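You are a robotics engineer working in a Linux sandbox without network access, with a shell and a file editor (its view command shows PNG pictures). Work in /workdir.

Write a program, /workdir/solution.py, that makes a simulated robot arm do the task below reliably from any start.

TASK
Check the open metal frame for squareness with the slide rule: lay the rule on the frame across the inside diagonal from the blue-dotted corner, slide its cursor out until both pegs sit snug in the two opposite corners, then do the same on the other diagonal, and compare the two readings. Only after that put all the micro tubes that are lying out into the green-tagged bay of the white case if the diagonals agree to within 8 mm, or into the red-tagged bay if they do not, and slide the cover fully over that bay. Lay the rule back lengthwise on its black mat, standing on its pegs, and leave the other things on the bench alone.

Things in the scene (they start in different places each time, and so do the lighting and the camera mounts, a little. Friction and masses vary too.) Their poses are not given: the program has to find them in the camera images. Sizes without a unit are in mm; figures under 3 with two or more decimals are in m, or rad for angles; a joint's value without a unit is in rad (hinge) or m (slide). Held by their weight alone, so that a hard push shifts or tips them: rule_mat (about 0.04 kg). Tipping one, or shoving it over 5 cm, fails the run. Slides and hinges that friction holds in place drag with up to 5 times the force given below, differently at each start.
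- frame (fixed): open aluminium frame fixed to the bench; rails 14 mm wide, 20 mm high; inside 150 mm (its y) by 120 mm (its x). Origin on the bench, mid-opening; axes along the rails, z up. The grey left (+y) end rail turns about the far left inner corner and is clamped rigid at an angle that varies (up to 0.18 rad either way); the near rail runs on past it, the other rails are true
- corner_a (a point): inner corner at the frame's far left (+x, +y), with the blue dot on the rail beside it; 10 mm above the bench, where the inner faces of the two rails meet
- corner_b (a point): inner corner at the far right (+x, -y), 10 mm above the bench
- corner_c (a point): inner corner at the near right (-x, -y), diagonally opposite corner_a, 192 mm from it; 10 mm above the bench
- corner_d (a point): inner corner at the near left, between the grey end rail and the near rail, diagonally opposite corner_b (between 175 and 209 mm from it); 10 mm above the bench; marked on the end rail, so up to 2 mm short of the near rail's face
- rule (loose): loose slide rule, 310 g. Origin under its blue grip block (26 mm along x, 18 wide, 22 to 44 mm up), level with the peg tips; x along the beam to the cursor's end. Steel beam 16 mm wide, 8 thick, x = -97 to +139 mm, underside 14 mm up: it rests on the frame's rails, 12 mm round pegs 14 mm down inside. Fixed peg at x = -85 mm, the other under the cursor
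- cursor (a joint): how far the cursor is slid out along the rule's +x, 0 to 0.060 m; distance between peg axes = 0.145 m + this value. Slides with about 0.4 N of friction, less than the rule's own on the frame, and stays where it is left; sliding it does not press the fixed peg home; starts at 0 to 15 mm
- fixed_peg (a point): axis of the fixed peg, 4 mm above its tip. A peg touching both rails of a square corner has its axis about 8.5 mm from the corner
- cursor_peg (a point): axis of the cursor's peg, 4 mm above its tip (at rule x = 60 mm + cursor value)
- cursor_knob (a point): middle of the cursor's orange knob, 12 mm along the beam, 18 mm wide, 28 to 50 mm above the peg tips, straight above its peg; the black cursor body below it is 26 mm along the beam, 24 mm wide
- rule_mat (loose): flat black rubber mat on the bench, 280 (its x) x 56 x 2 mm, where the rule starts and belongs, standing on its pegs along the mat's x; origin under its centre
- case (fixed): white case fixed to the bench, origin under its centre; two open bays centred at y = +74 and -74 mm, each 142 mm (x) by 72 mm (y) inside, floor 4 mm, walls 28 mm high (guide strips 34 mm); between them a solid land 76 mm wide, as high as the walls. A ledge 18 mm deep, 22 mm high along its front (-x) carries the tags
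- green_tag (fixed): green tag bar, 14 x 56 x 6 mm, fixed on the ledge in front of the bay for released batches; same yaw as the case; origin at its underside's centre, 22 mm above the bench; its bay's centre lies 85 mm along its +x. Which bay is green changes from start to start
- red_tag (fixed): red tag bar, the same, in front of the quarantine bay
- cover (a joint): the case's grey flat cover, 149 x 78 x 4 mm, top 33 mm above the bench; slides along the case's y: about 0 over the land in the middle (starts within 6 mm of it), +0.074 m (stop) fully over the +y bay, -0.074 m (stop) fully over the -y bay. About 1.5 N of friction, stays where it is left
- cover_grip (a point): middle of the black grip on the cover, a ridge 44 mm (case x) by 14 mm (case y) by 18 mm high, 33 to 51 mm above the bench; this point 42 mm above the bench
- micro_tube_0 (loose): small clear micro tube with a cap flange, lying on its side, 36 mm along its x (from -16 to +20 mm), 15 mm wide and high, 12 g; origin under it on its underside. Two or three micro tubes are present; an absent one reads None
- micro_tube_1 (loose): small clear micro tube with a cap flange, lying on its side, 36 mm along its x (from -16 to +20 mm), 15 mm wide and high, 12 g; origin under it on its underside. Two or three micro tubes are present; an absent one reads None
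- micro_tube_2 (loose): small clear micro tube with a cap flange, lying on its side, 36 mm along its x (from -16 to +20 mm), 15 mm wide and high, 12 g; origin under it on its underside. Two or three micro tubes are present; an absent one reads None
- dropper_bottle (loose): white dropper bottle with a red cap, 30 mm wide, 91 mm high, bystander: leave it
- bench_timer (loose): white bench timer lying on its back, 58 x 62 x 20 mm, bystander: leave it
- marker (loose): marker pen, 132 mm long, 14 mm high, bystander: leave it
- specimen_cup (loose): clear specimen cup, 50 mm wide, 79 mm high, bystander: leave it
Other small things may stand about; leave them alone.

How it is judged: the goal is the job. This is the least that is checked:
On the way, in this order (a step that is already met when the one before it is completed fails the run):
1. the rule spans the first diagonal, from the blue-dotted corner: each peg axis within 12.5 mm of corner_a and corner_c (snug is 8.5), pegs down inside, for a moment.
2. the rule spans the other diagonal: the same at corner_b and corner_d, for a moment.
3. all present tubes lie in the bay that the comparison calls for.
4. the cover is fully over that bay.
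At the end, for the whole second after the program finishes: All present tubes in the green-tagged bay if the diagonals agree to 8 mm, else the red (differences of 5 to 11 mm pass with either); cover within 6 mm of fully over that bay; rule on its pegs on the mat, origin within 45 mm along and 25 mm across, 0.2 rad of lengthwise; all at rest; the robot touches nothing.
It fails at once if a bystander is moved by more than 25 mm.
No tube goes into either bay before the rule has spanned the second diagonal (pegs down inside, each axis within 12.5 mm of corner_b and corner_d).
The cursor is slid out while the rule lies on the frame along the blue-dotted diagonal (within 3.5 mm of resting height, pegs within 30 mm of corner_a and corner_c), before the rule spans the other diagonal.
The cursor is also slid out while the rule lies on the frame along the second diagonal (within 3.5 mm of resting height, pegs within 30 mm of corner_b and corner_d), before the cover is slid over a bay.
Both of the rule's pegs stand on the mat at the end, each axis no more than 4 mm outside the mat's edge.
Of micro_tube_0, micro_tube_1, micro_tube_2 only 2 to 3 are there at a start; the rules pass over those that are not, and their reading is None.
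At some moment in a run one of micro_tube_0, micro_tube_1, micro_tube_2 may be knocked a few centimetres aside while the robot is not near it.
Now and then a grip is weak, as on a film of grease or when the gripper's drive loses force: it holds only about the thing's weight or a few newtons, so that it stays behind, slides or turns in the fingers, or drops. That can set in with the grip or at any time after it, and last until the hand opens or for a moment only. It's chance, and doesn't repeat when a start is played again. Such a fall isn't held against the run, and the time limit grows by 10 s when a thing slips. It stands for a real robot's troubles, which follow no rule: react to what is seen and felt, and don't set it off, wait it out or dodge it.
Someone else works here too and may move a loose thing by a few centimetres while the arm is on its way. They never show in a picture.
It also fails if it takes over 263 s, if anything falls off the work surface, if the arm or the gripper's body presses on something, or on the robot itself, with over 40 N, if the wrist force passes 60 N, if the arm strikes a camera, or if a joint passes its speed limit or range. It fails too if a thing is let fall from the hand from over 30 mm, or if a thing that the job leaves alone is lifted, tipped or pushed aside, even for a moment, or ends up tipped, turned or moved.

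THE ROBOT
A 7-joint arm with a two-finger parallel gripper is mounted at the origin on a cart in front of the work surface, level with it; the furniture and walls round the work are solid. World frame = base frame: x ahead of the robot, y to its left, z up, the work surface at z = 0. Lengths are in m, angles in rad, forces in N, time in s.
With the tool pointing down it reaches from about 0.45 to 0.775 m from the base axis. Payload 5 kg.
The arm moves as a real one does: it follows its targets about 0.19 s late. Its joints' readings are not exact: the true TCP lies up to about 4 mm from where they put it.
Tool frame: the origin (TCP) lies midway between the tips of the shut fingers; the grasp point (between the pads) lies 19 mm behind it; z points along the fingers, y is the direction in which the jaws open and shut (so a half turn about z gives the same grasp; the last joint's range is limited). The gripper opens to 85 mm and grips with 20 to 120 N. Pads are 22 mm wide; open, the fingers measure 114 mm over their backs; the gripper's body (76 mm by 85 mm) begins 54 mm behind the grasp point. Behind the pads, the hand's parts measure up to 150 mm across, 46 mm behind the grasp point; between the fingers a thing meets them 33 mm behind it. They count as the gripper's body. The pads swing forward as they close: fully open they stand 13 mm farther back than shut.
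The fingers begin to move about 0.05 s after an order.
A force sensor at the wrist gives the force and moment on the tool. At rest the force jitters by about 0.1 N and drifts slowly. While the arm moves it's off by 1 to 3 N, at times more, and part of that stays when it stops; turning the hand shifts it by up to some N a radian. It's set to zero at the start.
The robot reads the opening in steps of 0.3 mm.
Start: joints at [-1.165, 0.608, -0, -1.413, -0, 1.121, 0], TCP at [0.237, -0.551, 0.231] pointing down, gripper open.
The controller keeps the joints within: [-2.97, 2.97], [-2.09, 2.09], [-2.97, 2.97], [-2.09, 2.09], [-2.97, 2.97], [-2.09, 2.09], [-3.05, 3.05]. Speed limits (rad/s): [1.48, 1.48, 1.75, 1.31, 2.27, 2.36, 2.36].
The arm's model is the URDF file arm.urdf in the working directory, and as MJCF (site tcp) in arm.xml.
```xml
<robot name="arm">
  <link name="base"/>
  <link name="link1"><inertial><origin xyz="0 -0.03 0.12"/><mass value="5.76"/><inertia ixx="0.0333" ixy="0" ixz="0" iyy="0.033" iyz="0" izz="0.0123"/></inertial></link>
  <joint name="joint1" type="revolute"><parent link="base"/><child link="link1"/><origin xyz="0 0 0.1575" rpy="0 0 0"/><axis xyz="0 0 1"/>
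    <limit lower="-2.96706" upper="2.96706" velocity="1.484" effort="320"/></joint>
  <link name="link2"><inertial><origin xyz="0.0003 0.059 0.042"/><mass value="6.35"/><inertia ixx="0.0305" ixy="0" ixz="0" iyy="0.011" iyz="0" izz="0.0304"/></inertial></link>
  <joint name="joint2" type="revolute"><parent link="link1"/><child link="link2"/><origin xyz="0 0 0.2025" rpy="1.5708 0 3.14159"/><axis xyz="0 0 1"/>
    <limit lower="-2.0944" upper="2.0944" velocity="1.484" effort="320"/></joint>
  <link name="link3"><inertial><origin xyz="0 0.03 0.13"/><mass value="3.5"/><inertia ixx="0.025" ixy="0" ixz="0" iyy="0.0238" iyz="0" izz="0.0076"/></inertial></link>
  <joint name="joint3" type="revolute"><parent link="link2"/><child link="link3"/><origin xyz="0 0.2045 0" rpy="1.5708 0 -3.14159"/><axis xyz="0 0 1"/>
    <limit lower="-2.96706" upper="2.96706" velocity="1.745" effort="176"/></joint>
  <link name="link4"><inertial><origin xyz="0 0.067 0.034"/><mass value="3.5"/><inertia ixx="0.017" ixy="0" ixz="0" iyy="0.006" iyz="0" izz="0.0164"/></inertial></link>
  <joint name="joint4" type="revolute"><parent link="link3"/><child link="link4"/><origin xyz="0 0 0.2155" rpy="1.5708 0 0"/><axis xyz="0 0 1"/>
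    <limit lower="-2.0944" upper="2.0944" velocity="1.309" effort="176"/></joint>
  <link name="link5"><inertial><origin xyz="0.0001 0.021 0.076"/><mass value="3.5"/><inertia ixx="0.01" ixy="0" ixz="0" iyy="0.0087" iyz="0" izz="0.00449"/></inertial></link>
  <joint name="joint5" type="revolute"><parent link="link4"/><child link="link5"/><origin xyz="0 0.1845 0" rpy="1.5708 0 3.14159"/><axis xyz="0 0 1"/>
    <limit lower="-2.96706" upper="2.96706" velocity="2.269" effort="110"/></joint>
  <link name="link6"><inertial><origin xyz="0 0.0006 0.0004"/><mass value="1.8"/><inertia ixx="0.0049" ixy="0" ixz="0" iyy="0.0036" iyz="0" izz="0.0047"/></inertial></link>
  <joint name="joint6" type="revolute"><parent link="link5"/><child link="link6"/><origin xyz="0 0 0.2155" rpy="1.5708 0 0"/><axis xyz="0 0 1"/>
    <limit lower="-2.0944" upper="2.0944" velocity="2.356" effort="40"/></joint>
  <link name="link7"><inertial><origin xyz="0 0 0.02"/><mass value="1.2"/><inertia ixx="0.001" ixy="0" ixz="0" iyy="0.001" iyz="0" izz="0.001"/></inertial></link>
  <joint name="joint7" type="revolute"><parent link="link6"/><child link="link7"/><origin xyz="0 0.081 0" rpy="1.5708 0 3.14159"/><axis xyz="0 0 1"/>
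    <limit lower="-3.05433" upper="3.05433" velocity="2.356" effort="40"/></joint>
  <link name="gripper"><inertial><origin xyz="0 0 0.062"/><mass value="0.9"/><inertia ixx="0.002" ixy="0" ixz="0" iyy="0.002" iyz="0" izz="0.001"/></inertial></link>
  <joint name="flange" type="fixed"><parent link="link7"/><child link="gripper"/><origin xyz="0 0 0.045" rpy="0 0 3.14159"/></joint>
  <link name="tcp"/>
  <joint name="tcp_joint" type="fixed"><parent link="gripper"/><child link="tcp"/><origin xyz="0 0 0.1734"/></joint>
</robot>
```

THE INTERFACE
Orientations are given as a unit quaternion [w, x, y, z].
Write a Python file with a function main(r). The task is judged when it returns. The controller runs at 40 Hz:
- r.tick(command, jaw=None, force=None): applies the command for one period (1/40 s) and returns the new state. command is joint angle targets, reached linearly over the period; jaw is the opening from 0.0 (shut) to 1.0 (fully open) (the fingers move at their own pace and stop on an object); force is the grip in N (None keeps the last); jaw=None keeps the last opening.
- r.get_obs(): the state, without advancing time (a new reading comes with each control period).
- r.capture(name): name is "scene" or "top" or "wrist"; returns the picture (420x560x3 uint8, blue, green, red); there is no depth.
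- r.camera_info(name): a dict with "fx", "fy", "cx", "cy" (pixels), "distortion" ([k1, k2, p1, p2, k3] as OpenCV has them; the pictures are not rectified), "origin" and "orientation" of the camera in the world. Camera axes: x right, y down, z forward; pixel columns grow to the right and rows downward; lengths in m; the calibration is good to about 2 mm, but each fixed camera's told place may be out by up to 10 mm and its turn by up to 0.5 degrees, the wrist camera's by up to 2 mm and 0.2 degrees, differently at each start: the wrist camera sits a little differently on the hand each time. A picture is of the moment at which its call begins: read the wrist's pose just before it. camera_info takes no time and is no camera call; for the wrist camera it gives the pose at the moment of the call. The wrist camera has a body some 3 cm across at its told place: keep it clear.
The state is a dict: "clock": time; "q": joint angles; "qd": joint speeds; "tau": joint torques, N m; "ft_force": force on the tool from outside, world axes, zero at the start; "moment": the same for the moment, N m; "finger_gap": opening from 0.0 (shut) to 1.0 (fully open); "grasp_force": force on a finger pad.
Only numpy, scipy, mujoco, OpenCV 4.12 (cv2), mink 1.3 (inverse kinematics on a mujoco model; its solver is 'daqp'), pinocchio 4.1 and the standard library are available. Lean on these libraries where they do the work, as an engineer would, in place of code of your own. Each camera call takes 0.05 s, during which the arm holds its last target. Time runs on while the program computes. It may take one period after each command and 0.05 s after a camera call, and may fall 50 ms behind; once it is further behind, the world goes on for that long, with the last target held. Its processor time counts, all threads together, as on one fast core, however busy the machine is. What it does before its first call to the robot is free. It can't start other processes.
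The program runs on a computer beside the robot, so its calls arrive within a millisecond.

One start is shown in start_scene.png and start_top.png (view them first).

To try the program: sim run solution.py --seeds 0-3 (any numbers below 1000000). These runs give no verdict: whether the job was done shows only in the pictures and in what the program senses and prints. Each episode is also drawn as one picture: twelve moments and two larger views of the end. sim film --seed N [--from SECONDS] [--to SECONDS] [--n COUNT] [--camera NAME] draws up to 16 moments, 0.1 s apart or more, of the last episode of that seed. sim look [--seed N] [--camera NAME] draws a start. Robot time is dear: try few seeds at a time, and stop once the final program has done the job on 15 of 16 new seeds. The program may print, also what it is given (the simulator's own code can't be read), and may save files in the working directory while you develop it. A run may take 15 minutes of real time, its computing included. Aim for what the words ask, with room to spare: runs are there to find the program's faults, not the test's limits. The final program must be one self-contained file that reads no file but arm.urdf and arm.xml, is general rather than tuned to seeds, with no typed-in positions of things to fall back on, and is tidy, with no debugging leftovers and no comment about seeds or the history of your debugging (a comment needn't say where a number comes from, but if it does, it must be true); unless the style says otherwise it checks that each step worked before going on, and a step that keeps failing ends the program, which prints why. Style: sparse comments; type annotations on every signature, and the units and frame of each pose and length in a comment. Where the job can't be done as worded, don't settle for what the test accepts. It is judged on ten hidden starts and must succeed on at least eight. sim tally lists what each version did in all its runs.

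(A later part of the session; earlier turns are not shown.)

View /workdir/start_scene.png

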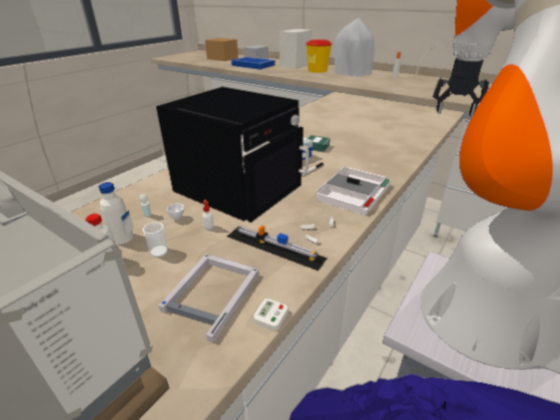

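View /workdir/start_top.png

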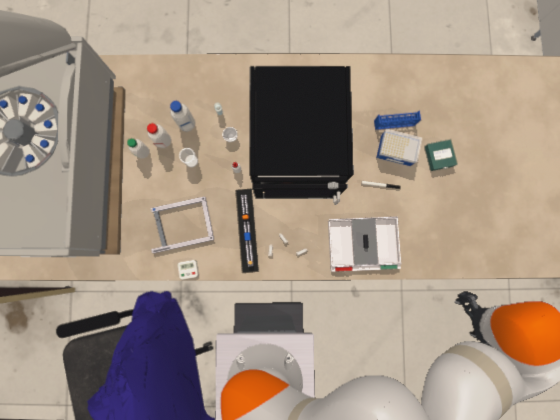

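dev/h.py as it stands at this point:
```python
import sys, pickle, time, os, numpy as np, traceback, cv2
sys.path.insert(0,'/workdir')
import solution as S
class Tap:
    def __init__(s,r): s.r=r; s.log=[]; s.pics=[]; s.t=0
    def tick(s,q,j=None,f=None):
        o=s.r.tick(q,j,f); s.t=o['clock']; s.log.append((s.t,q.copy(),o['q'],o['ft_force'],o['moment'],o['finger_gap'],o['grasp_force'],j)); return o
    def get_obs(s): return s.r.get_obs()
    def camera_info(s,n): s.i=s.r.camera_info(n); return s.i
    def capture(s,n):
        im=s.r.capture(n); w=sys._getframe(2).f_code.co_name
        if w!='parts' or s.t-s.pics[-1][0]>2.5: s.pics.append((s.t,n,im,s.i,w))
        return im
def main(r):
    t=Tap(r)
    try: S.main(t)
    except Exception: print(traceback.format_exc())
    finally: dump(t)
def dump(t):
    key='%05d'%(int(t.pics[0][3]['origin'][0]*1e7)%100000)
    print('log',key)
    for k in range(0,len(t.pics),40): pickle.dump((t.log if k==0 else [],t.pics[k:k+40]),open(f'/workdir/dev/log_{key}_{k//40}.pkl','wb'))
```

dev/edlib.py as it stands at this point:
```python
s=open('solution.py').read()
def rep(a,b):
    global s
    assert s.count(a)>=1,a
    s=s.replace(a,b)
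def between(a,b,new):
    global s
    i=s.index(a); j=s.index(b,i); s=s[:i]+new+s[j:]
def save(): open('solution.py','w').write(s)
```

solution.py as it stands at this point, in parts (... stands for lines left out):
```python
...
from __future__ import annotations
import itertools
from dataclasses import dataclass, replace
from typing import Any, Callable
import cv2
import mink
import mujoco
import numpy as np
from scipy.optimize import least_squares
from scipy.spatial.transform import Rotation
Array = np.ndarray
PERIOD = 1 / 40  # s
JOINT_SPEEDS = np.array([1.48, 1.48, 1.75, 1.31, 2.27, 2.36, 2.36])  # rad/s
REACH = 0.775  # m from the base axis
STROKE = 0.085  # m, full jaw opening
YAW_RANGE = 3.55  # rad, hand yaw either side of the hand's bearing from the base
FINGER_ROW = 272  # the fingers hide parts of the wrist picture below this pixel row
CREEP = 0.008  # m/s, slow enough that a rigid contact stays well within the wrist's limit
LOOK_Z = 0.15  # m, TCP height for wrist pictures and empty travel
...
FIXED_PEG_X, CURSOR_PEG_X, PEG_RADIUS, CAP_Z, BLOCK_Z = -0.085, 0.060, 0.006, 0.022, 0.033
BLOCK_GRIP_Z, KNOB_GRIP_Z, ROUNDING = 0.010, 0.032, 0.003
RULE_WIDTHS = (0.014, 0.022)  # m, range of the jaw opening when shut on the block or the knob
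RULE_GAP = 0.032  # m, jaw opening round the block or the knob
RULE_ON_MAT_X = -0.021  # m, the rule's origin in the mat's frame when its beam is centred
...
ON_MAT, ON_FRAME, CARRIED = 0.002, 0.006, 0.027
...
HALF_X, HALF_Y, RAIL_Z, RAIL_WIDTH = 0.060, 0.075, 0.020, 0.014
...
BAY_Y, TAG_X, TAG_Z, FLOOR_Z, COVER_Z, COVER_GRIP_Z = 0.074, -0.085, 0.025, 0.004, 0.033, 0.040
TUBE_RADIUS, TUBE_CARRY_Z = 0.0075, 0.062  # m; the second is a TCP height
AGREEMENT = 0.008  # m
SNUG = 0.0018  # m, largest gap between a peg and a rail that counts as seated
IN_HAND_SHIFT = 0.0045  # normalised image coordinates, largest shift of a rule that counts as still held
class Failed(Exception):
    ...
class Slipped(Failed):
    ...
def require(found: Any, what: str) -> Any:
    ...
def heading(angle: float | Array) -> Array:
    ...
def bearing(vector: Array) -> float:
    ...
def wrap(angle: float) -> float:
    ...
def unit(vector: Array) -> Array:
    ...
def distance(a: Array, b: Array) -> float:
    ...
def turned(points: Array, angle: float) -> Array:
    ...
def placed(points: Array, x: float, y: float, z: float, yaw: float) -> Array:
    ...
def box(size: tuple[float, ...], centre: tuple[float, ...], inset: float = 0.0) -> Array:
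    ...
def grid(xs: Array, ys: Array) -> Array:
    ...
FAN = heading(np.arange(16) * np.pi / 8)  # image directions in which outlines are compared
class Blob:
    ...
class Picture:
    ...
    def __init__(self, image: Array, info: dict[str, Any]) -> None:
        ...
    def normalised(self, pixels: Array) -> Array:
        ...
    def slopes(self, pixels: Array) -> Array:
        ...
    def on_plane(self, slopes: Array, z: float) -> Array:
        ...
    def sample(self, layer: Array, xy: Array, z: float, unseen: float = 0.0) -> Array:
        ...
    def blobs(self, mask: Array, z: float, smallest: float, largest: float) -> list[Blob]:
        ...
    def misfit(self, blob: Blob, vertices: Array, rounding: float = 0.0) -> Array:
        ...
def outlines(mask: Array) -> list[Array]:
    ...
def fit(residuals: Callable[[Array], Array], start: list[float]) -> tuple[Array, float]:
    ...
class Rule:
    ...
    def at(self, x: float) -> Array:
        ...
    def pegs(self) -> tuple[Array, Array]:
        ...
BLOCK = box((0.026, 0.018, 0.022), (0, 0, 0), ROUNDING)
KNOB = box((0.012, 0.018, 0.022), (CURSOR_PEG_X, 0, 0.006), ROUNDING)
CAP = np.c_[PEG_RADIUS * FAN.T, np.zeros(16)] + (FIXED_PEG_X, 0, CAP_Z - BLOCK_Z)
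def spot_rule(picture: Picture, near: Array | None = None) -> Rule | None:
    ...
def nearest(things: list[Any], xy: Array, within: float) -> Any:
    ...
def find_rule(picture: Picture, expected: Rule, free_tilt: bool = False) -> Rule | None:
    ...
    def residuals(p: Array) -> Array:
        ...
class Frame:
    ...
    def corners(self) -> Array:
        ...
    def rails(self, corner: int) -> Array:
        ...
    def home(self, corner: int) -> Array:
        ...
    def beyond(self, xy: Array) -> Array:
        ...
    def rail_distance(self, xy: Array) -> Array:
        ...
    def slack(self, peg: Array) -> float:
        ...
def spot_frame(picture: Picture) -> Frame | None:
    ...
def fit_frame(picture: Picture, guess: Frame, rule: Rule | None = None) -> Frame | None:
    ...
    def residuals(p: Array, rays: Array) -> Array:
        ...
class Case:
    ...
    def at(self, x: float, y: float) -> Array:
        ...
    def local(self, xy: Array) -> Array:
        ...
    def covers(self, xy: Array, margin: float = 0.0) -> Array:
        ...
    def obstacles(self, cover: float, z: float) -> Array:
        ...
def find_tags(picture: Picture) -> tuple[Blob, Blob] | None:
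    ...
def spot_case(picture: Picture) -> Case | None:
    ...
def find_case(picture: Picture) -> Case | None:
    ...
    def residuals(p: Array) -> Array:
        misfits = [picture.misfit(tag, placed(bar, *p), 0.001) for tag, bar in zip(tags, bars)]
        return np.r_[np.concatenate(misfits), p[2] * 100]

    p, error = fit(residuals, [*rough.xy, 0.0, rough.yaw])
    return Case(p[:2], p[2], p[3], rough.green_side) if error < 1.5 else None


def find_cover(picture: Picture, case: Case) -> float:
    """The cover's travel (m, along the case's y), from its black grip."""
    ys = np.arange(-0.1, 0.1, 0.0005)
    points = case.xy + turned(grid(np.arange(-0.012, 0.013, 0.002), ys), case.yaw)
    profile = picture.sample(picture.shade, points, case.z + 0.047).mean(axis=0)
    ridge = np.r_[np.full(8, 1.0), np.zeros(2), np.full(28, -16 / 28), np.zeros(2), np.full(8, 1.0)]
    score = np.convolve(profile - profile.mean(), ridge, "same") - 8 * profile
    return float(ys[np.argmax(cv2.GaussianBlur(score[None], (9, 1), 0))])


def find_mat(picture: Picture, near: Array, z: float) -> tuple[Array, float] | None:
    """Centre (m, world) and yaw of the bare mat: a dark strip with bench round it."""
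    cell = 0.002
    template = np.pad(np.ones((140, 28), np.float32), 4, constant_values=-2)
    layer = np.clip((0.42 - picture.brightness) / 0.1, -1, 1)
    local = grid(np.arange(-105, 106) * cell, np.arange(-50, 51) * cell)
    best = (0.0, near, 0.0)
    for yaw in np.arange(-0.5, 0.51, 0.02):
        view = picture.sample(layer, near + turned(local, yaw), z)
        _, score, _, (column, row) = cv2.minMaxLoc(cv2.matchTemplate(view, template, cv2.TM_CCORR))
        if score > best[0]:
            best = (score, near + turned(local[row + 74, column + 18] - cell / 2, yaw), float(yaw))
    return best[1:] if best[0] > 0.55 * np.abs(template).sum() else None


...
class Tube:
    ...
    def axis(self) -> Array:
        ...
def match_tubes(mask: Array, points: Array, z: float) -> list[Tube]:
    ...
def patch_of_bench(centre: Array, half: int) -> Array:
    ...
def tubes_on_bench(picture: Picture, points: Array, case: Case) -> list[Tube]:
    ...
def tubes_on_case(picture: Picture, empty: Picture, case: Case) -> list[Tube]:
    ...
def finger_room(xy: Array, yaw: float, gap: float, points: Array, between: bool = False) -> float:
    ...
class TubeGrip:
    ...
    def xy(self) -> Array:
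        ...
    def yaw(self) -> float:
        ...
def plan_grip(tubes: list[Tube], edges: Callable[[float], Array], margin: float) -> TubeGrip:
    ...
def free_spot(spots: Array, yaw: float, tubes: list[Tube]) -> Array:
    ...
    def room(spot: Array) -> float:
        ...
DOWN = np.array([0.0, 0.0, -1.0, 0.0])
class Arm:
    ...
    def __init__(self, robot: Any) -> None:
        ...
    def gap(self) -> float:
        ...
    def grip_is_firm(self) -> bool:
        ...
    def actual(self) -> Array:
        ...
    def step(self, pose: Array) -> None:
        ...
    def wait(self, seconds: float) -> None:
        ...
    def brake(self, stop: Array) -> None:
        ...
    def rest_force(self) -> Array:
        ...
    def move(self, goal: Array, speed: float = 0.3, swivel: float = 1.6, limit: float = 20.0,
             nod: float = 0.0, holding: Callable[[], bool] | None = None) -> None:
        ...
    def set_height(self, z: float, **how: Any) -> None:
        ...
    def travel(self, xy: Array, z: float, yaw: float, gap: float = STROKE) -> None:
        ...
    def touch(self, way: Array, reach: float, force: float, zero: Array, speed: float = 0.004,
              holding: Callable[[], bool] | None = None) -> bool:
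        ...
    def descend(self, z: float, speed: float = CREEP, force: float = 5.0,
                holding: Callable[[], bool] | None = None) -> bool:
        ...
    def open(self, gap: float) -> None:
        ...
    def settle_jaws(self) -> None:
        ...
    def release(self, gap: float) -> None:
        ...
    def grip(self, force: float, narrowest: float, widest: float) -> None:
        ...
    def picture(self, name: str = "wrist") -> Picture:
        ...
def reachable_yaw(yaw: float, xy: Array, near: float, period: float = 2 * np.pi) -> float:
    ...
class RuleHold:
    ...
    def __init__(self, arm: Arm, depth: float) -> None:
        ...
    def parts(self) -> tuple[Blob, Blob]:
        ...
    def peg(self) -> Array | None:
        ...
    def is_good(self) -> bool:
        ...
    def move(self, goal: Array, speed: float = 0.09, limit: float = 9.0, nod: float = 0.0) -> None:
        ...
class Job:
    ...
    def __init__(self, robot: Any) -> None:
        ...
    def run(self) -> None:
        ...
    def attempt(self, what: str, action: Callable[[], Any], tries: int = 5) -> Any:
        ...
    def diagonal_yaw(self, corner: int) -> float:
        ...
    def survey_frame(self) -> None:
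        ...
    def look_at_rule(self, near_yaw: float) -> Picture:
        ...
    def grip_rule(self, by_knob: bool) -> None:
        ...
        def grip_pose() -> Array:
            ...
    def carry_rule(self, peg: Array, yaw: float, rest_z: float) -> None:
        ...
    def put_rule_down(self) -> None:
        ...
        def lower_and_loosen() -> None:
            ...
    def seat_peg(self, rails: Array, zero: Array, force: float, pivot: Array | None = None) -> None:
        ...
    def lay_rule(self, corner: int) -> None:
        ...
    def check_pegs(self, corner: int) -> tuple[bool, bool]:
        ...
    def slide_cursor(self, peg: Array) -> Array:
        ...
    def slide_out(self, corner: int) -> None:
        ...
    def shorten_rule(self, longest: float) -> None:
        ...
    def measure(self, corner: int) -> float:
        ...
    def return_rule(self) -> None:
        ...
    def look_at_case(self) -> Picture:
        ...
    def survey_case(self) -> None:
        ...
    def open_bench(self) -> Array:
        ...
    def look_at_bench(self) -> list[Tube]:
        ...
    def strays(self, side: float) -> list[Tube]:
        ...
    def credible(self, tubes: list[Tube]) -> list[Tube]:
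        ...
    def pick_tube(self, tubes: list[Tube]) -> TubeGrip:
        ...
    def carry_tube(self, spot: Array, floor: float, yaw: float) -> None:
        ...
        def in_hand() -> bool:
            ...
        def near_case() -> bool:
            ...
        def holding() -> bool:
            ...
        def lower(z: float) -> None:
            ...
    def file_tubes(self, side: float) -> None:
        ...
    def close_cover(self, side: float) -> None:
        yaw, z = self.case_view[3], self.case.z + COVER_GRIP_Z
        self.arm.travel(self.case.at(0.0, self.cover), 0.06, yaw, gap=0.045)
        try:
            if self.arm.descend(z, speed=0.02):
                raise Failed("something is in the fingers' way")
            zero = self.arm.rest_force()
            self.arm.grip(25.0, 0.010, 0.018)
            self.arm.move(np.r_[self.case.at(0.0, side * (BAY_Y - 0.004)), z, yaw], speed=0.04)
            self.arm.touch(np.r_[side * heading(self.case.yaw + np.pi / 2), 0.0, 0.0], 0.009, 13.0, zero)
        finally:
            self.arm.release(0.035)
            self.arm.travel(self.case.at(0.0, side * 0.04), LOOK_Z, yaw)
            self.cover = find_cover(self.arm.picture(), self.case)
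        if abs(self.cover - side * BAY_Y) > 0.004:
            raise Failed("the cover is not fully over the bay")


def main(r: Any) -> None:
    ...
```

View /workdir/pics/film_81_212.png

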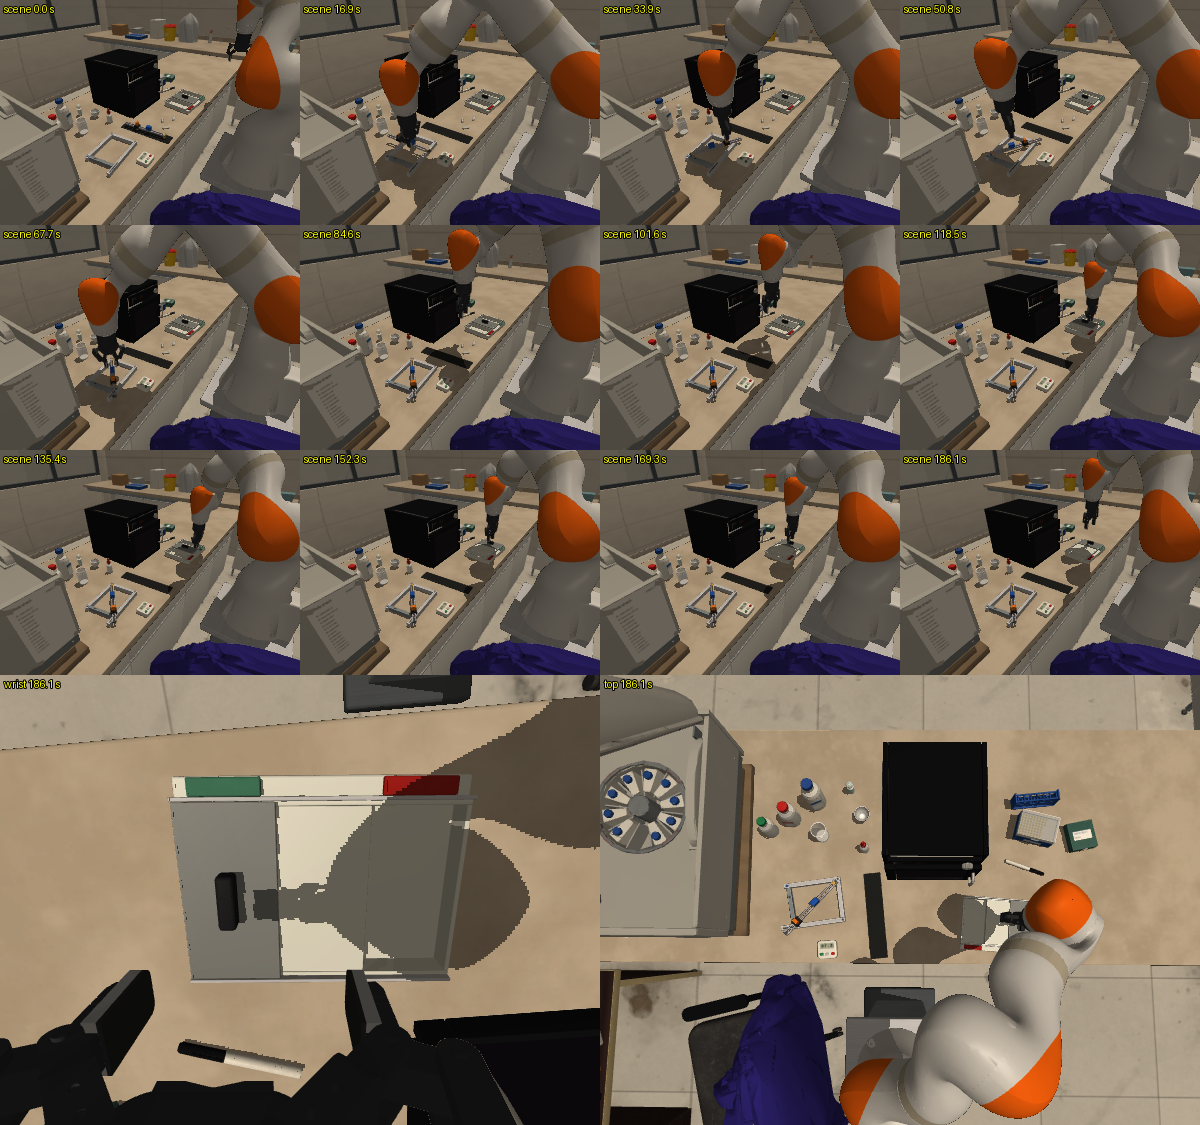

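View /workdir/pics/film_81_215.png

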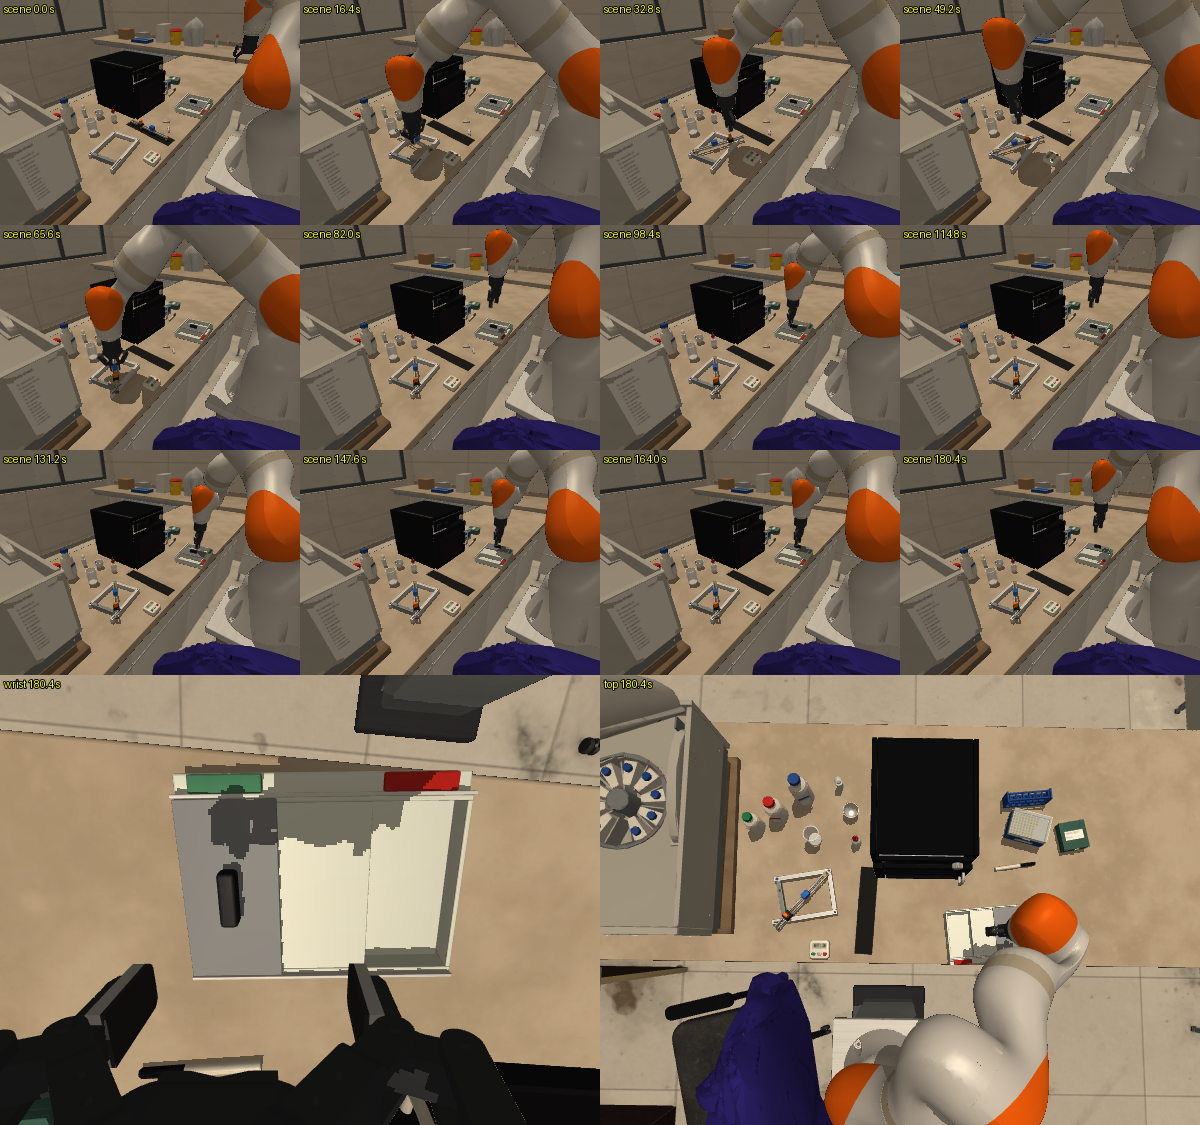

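```bash
cd /workdir && cat > dev/hd.py <<'EOF'
import sys; sys.path.insert(0,'/workdir/dev')
from h import *
def main(r):
    t=Tap(r)
    try:
        J=S.Job(t); J.survey_frame(); J.survey_case(); print(J.cover)
        try: J.close_cover(-1)
        except S.Failed as e: print(e)
        print(J.cover)
    except Exception: print(traceback.format_exc())
    finally: dump(t)
EOF
sim run dev/hd.py --seeds 212,215 2>&1 | tail -30
cat > dev/t18.py <<'EOF'
import sys,glob,pickle; sys.path[:0]=['.','dev']; from solution import *
np.set_printoptions(linewidth=250,precision=1,suppress=True)
for d,k in sorted({(f.rsplit('/',1)[0],f.split('_')[1]) for f in glob.glob('dev/log_*_0.pkl')+glob.glob('dev/old/log_*_0.pkl')}):
  pics=sum((pickle.load(open(f,'rb'))[1] for f in sorted(glob.glob(f'{d}/log_{k}_*'))),[])
  C=[Picture(p[2],p[3]) for p in pics if p[4]=='close_cover']; E=[Picture(p[2],p[3]) for p in pics if p[4]=='look_at_case']
  if not C: continue
  c=find_case(E[0]); P=C[-1]; c2=find_case(P); y=find_cover(P,c)
  ys=np.sign(y)*(.074+np.arange(-16,17)*.001)
  pr=P.sample(P.value,c.xy+turned(grid(np.arange(-.012,.013,.002),ys),c.yaw),c.z+.051).mean(0)
  print(k,np.round([y*1000,find_cover(P,c2)*1000 if c2 else 0,c.z*1000,c2.z*1000 if c2 else 0,c.local(P.origin[:2])[1]*1000],1),pr.astype(int))
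EOF
python dev/t18.py
```

```text
seed 212: ran (20.25 s)
  peaks (forces smoothed over 0.04 s; joint_speed as a share of its limit): {'wrist_N': 22.12, 'joint_speed': 0.69}
  printed:
    -0.002499999999999919
    the cover is not fully over the bay
    -0.06699999999999998
    log 45763
seed 215: ran (20.35 s)
  peaks (forces smoothed over 0.04 s; joint_speed as a share of its limit): {'wrist_N': 25.18, 'joint_speed': 0.69}; upsets: ['micro_tube_0 was moved 25 mm at 1.8 s']
  printed:
    0.006500000000000089
    the cover is not fully over the bay
    -0.06699999999999998
    log 60077
seed 212 drawn, picture: /workdir/pics/film_87_212.png
seed 215 drawn, picture: /workdir/pics/film_87_215.png
2 run
23484 [-73.  -73.5  -2.6  -2.3 -18.3] [67 67 66 63 58 58 53 16  6  7  9 11 13 12 13 12 12 12 12 12 12 11 13 53 67 66 66 66 66 66 66 66 66]
29094 [-72.5 -72.5  -0.2  -0.6 -17.6] [ 96  96  90  71  58  51  34  20  21  22  25  28  30  31  30  30  31  31  30  30  29  25  60 101 103 102 102 102 102 102 102 101 102]
30589 [-73.  -73.5   0.4  -0.1 -18.3] [45 44 44 45 44 45 41 13  7  7  8  9 10  9 10 10  9  9  9 10  9  8 11 37 45 44 44 44 44 44 44 44 44]
45763 [-67.  -67.5  -0.6  -0.7 -16.5] [ 98  70  46  43  44  45  38  10   6   8  13  18  22  23  23  23  24  24  25  25  25  23  23  87 105 103 103 103 104 104 104 104 104]
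46354 [-72.5 -73.   -2.2  -2.7 -16.1] [61 61 55 47 44 45 34  6  5  6  8 11 12 12 12 12 12 12 12 12 12 10 20 57 62 62 62 62 62 62 62 62 62]
58710 [74.5 74.5 -1.8 -0.9 62.1] [61 61 59 58 58 56 56 56 55 40 11 10 14 15 16 16 17 18 18 19 19 19 16 25 83 87 87 87 87 87 87 87 87]
60077 [-67.  -67.   -1.5  -1.7 -17. ] [106 106 105  91  54  49  36   5   5   7  16  30  40  41  40  39  39  38  37  36  33  22  41  99 106 105 105 104 105 105 105 104 104]
86476 [74.5 74.5 -0.7 -0.1 61.7] [46 46 46 46 46 46 46 46 47 28  7  6  6  6  6  6  7  7  7  6  6  7  5 15 45 47 47 48 49 49 50 51 52]
89685 [75.  75.  -0.2  0.4 63.3] [87 87 87 87 87 87 87 87 89 57 14 14 19 19 19 18 18 17 17 17 16 14 10 24 59 76 85 86 86 86 86 86 86]
90411 [-73.  -73.   -0.9  -0.8 -16.7] [88 88 88 88 87 78 57 26 25 26 30 36 41 42 40 39 38 37 36 34 33 30 38 80 88 87 87 87 87 86 87 87 88]
```

```bash
cd /workdir && cp solution.py dev/solution_v14.py && cat > dev/ed17.py <<'EOF'
import sys,re; sys.path.insert(0,'dev')
from edlib import rep,between,save
between('def find_cover(','def find_mat(','''def find_cover(picture: Picture, case: Case) -> float:
    """The cover's travel (m, along the case's y), from the two edges of its black grip."""
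    ys, top = np.arange(-0.1, 0.1, 0.0005), case.z + 0.051
    points = case.xy + turned(grid(np.arange(-0.012, 0.013, 0.002), ys), case.yaw)
    profile = picture.sample(picture.shade, points, top).mean(axis=0)
    # Seen at a slant, one edge is the grip's foot and the other its top.
    eye, sides = case.local(picture.origin[:2])[1], ys + np.array([[-0.007], [0.007]])
    feet = eye + (sides - eye) * (picture.origin[2] - top) / (picture.origin[2] - case.z - COVER_Z)
    edges = np.array([np.minimum(sides, feet)[0], np.maximum(sides, feet)[1]])
    outward = np.array([[-0.0015], [0.0015]])
    outside, inside = (np.interp(edges + step, ys, profile).sum(axis=0) for step in (outward, -outward))
    score = outside - inside - cv2.blur(profile[None], (21, 1))[0]
    return float(ys[np.argmax(cv2.GaussianBlur(score[None], (9, 1), 0))])


''')
rep("self.arm.travel(self.case.at(0.0, side * 0.04), LOOK_Z, yaw)","self.arm.travel(self.case.at(0.0, side * BAY_Y), LOOK_Z, yaw)")
save()
EOF
python dev/ed17.py; python - <<'EOF'
import sys,glob,pickle; sys.path[:0]=['.','dev']
import solution as S, solution_v14 as O, numpy as np
for d,k in sorted({(f.rsplit('/',1)[0],f.split('_')[1]) for f in glob.glob('dev/log_*_0.pkl')+glob.glob('dev/old/log_*_0.pkl')}):
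  pics=sum((pickle.load(open(f,'rb'))[1] for f in sorted(glob.glob(f'{d}/log_{k}_*'))),[])
  C=[S.Picture(p[2],p[3]) for p in pics if p[4] in('look_at_case','close_cover')]
  if len(C)<1: continue
  E=C[0]; c=S.find_case(E)
  print(k,[(round(O.find_cover(P,c)*1000,1),round(S.find_cover(P,c)*1000,1)) for P in C], [len(S.tubes_on_case(P,E,c)) for P in C[1:] if abs(S.find_cover(P,c))<.03])
EOF
```

```text
22401 [(6.5, 5.5), (6.5, 5.5), (6.5, 5.5), (6.5, 5.5), (6.5, 5.5), (4.0, 3.0), (4.0, 3.0), (4.0, 3.0), (4.0, 3.0), (4.0, 3.0), (4.0, 3.0), (4.0, 3.0), (4.0, 3.0)] [1, 3, 3, 3, 2, 3, 3, 3, 3, 3, 3, 3]
23484 [(1.5, 0.5), (1.5, 0.5), (-73.0, -74.5)] [2]
29094 [(3.0, 2.5), (3.0, 2.5), (-72.5, -73.5)] [2]
30589 [(5.0, 4.5), (5.0, 4.5), (5.0, 4.5), (-73.0, -74.5)] [1, 3]
45763 [(-2.5, -3.0), (-67.0, -74.5)] []
46354 [(-0.5, -0.5), (-0.5, -0.5), (-72.5, -74.0)] [3]
58710 [(4.0, 3.5), (4.0, 3.5), (4.0, 3.5), (74.5, 74.5)] [2, 3]
60077 [(6.5, 5.5), (-67.0, -74.0)] []
86476 [(-1.5, -2.0), (-1.5, -2.0), (74.5, 74.5)] [2]
89685 [(-1.5, -2.5), (-1.5, -2.5), (75.0, 74.5)] [2]
90411 [(3.5, 3.5), (3.5, 3.5), (-73.0, -74.0)] [3]
08542 [(0.5, 0.0), (0.5, 0.0), (0.5, 0.0), (0.5, 0.0)] [0, 1, 2]
22401 [(6.5, 5.5)] []
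56023 [(0.0, -0.5), (0.0, -0.5), (0.0, -0.5), (0.0, -0.5), (0.0, -0.5)] [1, 3, 3, 3]
62488 [(-2.5, -3.0), (-2.5, -3.0), (-2.5, -3.0), (-2.5, -3.0)] [0, 4, 4]
94073 [(-3.0, -3.5), (-3.0, -3.5), (-3.0, -3.5), (-3.0, -3.5), (-3.0, -3.5)] [1, 2, 1, 2]
```

```bash
cd /workdir && awk 'length>120' solution.py; sim run solution.py --seeds 300-303 2>&1 | grep -v drawn
```

```bash
cd /workdir && sim run solution.py --seeds 304-307 2>&1 | grep -v drawn
```

```text
seed 300: ran (198.82 s, 0.14 s of it while the program computed)
  peaks (forces smoothed over 0.04 s; joint_speed as a share of its limit): {'wrist_N': 17.05, 'joint_speed': 0.7}; upsets: ['micro_tube_0 was moved 15 mm at 1.8 s']
  printed:
    at 57 s, trying to measure the other diagonal: the grip has gone weak
    the rule reads 175.2 and 168.7 mm: green bay
    at 176 s, trying to put the rule back: the rule has shifted in the hand
    done
seed 301: ran (195.1 s, 0.33 s of it while the program computed)
  peaks (forces smoothed over 0.04 s; joint_speed as a share of its limit): {'wrist_N': 21.76, 'joint_speed': 0.68}; upsets: ['micro_tube_0 was moved 23 mm at 1.6 s']
  printed:
    the rule reads 177.7 and 191.6 mm: red bay
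    at 150 s, trying to file the tubes: the jaws closed to an unexpected 0.0 mm
    at 166 s, trying to close the cover: the cover is not fully over the bay
    at 173 s, trying to close the cover: the jaws closed to an unexpected 0.0 mm
    at 180 s, trying to close the cover: the jaws closed to an unexpected 0.0 mm
    at 187 s, trying to close the cover: the jaws closed to an unexpected 0.0 mm
    at 194 s, trying to close the cover: the jaws closed to an unexpected 0.0 mm
    stopped: could not close the cover in 5 tries
seed 302: ran (161.52 s, 0.07 s of it while the program computed)
  peaks (forces smoothed over 0.04 s; joint_speed as a share of its limit): {'wrist_N': 15.62, 'joint_speed': 0.69}; upsets: ['micro_tube_0 was moved 35 mm at 1.8 s']
  printed:
    the rule reads 175.1 and 168.9 mm: green bay
    done
seed 303: ran (172.29 s, 0.17 s of it while the program computed)
  peaks (forces smoothed over 0.04 s; joint_speed as a share of its limit): {'wrist_N': 19.59, 'joint_speed': 0.68}; upsets: ['micro_tube_2 knocked at 51.7 s']
  printed:
    the rule reads 174.5 and 163.9 mm: red bay
    done
4 run
```

```text
seed 304: ran (200.38 s, 0.16 s of it while the program computed)
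  peaks (forces smoothed over 0.04 s; joint_speed as a share of its limit): {'wrist_N': 20.25, 'joint_speed': 0.73}
  printed:
    at 16 s, trying to measure the blue-dotted diagonal: the grip has gone weak
    the rule reads 175.4 and 191.7 mm: red bay
    at 176 s, trying to put the rule back: the rule has shifted in the hand
    done
seed 305: ran (163.12 s, 0.07 s of it while the program computed)
  peaks (forces smoothed over 0.04 s; joint_speed as a share of its limit): {'wrist_N': 26.46, 'joint_speed': 0.69}; upsets: ['micro_tube_1 was moved 32 mm at 1.7 s', 'micro_tube_1 knocked at 17.0 s']
  printed:
    the rule reads 174.8 and 174.3 mm: green bay
    done
seed 306: ran (164.97 s, 0.07 s of it while the program computed)
  peaks (forces smoothed over 0.04 s; joint_speed as a share of its limit): {'wrist_N': 21.19, 'joint_speed': 0.68}; upsets: ['micro_tube_1 was moved 31 mm at 1.7 s']
  printed:
    the rule reads 175.7 and 191.1 mm: red bay
    done
seed 307: ran (173.62 s, 0.28 s of it while the program computed)
  peaks (forces smoothed over 0.04 s; joint_speed as a share of its limit): {'wrist_N': 22.79, 'joint_speed': 0.74}
  printed:
    the rule reads 174.1 and 163.9 mm: red bay
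    done
4 run
```

```bash
cd /workdir && cp $(ls -t pics/film_*_301.png | head -1) pics/m.png
```

View /workdir/pics/m.png

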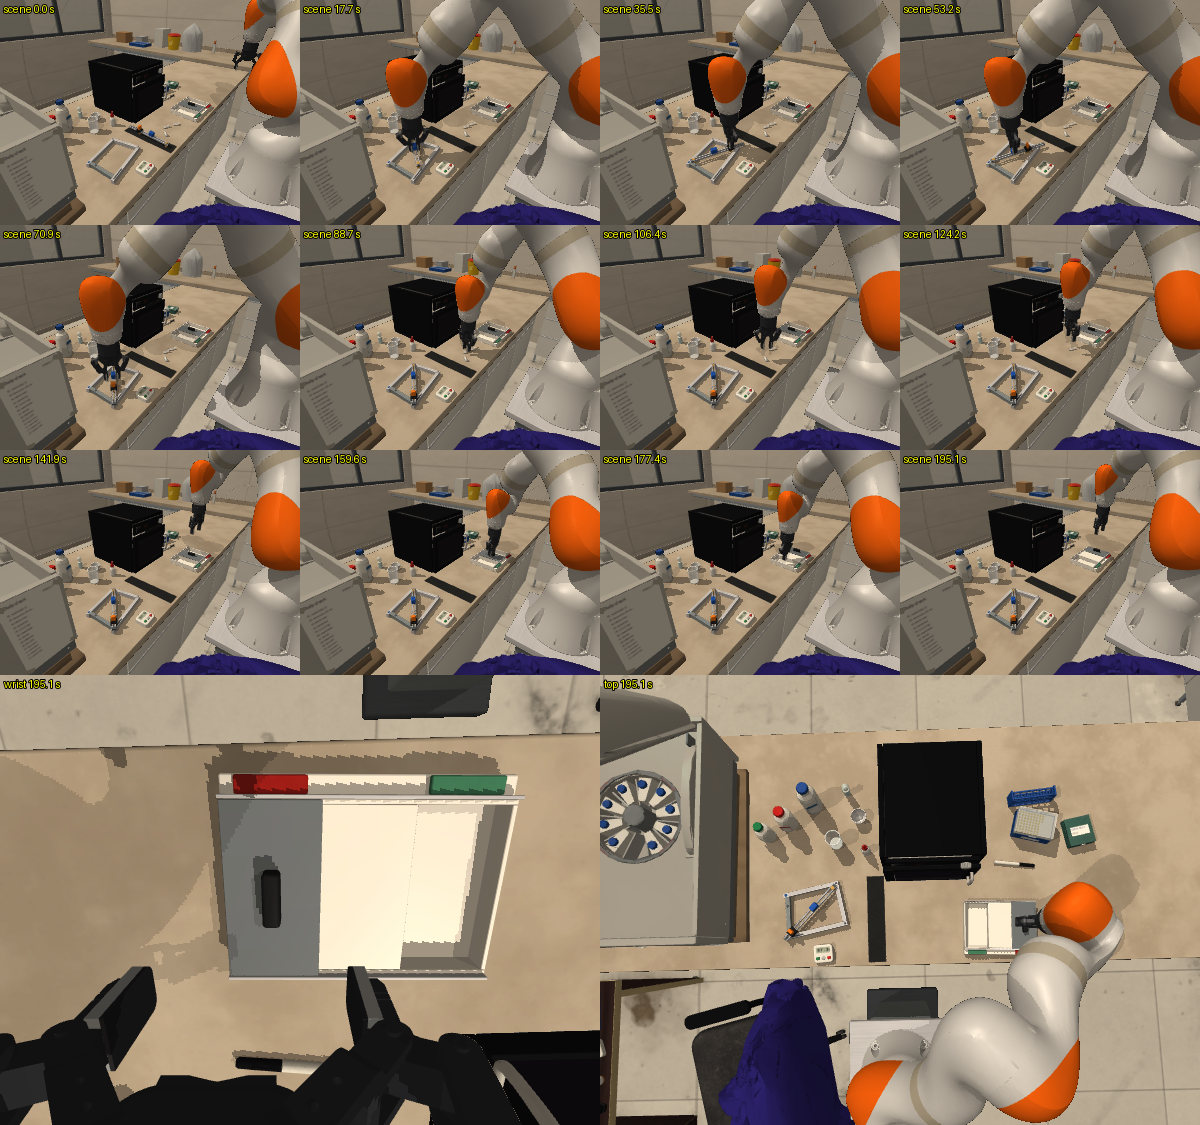

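```bash
cd /workdir && sim run dev/h.py --seeds 301 2>&1 | tee /tmp/o.txt; k=$(grep -o "log [0-9]*" /tmp/o.txt | cut -c5-); echo $k; cat > dev/t19.py <<'EOF'
import sys,glob,pickle; sys.path[:0]=['.','dev']; from solution import *
np.set_printoptions(linewidth=250,precision=1,suppress=True)
k=sys.argv[1]
pics=sum((pickle.load(open(f,'rb'))[1] for f in sorted(glob.glob(f'dev/log_{k}_*'))),[])
L=[p for p in pics if p[4] in('look_at_case','close_cover')]
E=Picture(*L[0][2:4]); c=find_case(E); print(c); v=[]
for p in L[:4]:
    P=Picture(*p[2:4]); y=find_cover(P,c); print(p[0],p[4],y,find_case(P))
    print(P.sample(P.value,c.xy+turned(grid(np.arange(-.012,.013,.002),np.arange(-.1,.1,.003)),c.yaw),c.z+.051).mean(0).astype(int))
    if p[4]=='look_at_case': print([((c.local(t.xy)*1000).round(),round(t.z,3)) for t in tubes_on_case(P,E,c)])
    v.append(p[2])
while len(v)<4: v.append(v[0]*0)
cv2.imwrite('pics/m.png',np.vstack([np.hstack(v[:2]),np.hstack(v[2:])]))
EOF
python dev/t19.py $k
```

View /workdir/pics/m.png

```text
seed 301: ran (218.65 s, 0.5 s of it while the program computed)
  peaks (forces smoothed over 0.04 s; joint_speed as a share of its limit): {'wrist_N': 31.61, 'joint_speed': 0.68}; upsets: ['micro_tube_0 was moved 23 mm at 1.6 s']
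  printed:
    at 16 s, trying to measure the blue-dotted diagonal: the rule has shifted in the hand
    at 29 s, trying to measure the blue-dotted diagonal: the rule has shifted in the hand
    the rule reads 177.2 and 191.8 mm: red bay
    at 173 s, trying to file the tubes: the jaws closed to an unexpected 0.0 mm
    at 190 s, trying to close the cover: the cover is not fully over the bay
    at 196 s, trying to close the cover: the jaws closed to an unexpected 0.0 mm
    at 203 s, trying to close the cover: the jaws closed to an unexpected 0.0 mm
    at 210 s, trying to close the cover: the jaws closed to an unexpected 0.0 mm
    at 217 s, trying to close the cover: the jaws closed to an unexpected 0.0 mm
    stopped: could not close the cover in 5 tries
    log 30994
seed 301 drawn, picture: /workdir/pics/film_96_301.png
1 run
30994
Case(xy=array([ 0.4, -0.3]), z=np.float64(-0.0011365240845035759), yaw=np.float64(-0.02781987782694411), green_side=1.0)
106.8 look_at_case 8.326672684688674e-17 Case(xy=array([ 0.4, -0.3]), z=np.float64(-0.0011365240845035759), yaw=np.float64(-0.02781987782694411), green_side=1.0)
[113 117 116 186 185 185 185 185 185 185 185 185 185 185 185 185 184 184 161 138 102 102  96  96  96  96  95  93  91  82  72  65  61  61  61  60  89  90  91  93  95  96  98  99 100 100 177 180 182 183 183 184 184 185 185 185 185 185 185 185 185 175
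 128 103 103  95  90]
[]
165.55 look_at_case 8.326672684688674e-17 Case(xy=array([ 0.4, -0.3]), z=np.float64(-0.0011712361477609183), yaw=np.float64(-0.02737284130985341), green_side=1.0)
[114 117 116 187 186 186 186 186 186 182 115 131 139 139 159 185 185 185 161 138 101 100  94  95  95  94  94  92  91  82  72  64  61  61  61  60  89  91  92  94  95  97  99 100 101 100 178 181 183 184 185 185 186 186 186 186 186 186 186 186 186 176
 128 104 103  96  90]
[(array([-23., -35.]), np.float64(0.032)), (array([-37., -45.]), np.float64(0.003)), (array([ 47., -75.]), np.float64(0.003)), (array([  2., -75.]), np.float64(0.003)), (array([-41., -75.]), np.float64(0.003))]
175.75 look_at_case 8.326672684688674e-17 Case(xy=array([ 0.4, -0.3]), z=np.float64(-0.001183776552843241), yaw=np.float64(-0.027479302150530877), green_side=1.0)
[114 118 116 187 186 186 186 186 186 182 116 131 140 139 156 185 185 185 162 139 101 100  94  94  95  94  93  92  90  82  72  65  60  61  61  60  89  91  92  94  95  97  99 100 100 100 178 181 183 184 185 185 185 186 186 186 186 186 186 186 186 177
 132 104 103  96  90]
[(array([-22., -35.]), np.float64(0.032)), (array([ 45., -75.]), np.float64(0.003)), (array([  2., -74.]), np.float64(0.003)), (array([-41., -75.]), np.float64(0.003))]
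179.6667 look_at_case 8.326672684688674e-17 Case(xy=array([ 0.4, -0.3]), z=np.float64(-0.00110988376144088), yaw=np.float64(-0.027667057002127446), green_side=1.0)
[114 118 116 187 186 186 186 186 186 182 115 131 139 139 159 185 185 185 161 138 101 101  94  94  95  94  93  92  91  82  72  65  61  61  61  60  89  91  92  94  95  97  99 100 100 100 178 182 183 184 185 185 185 186 186 186 186 186 186 186 186 177
 128 104 103  96  90]
[(array([-25., -35.]), np.float64(0.032)), (array([ 47., -75.]), np.float64(0.003)), (array([-37., -45.]), np.float64(0.003)), (array([  2., -75.]), np.float64(0.003)), (array([-41., -75.]), np.float64(0.003))]
```

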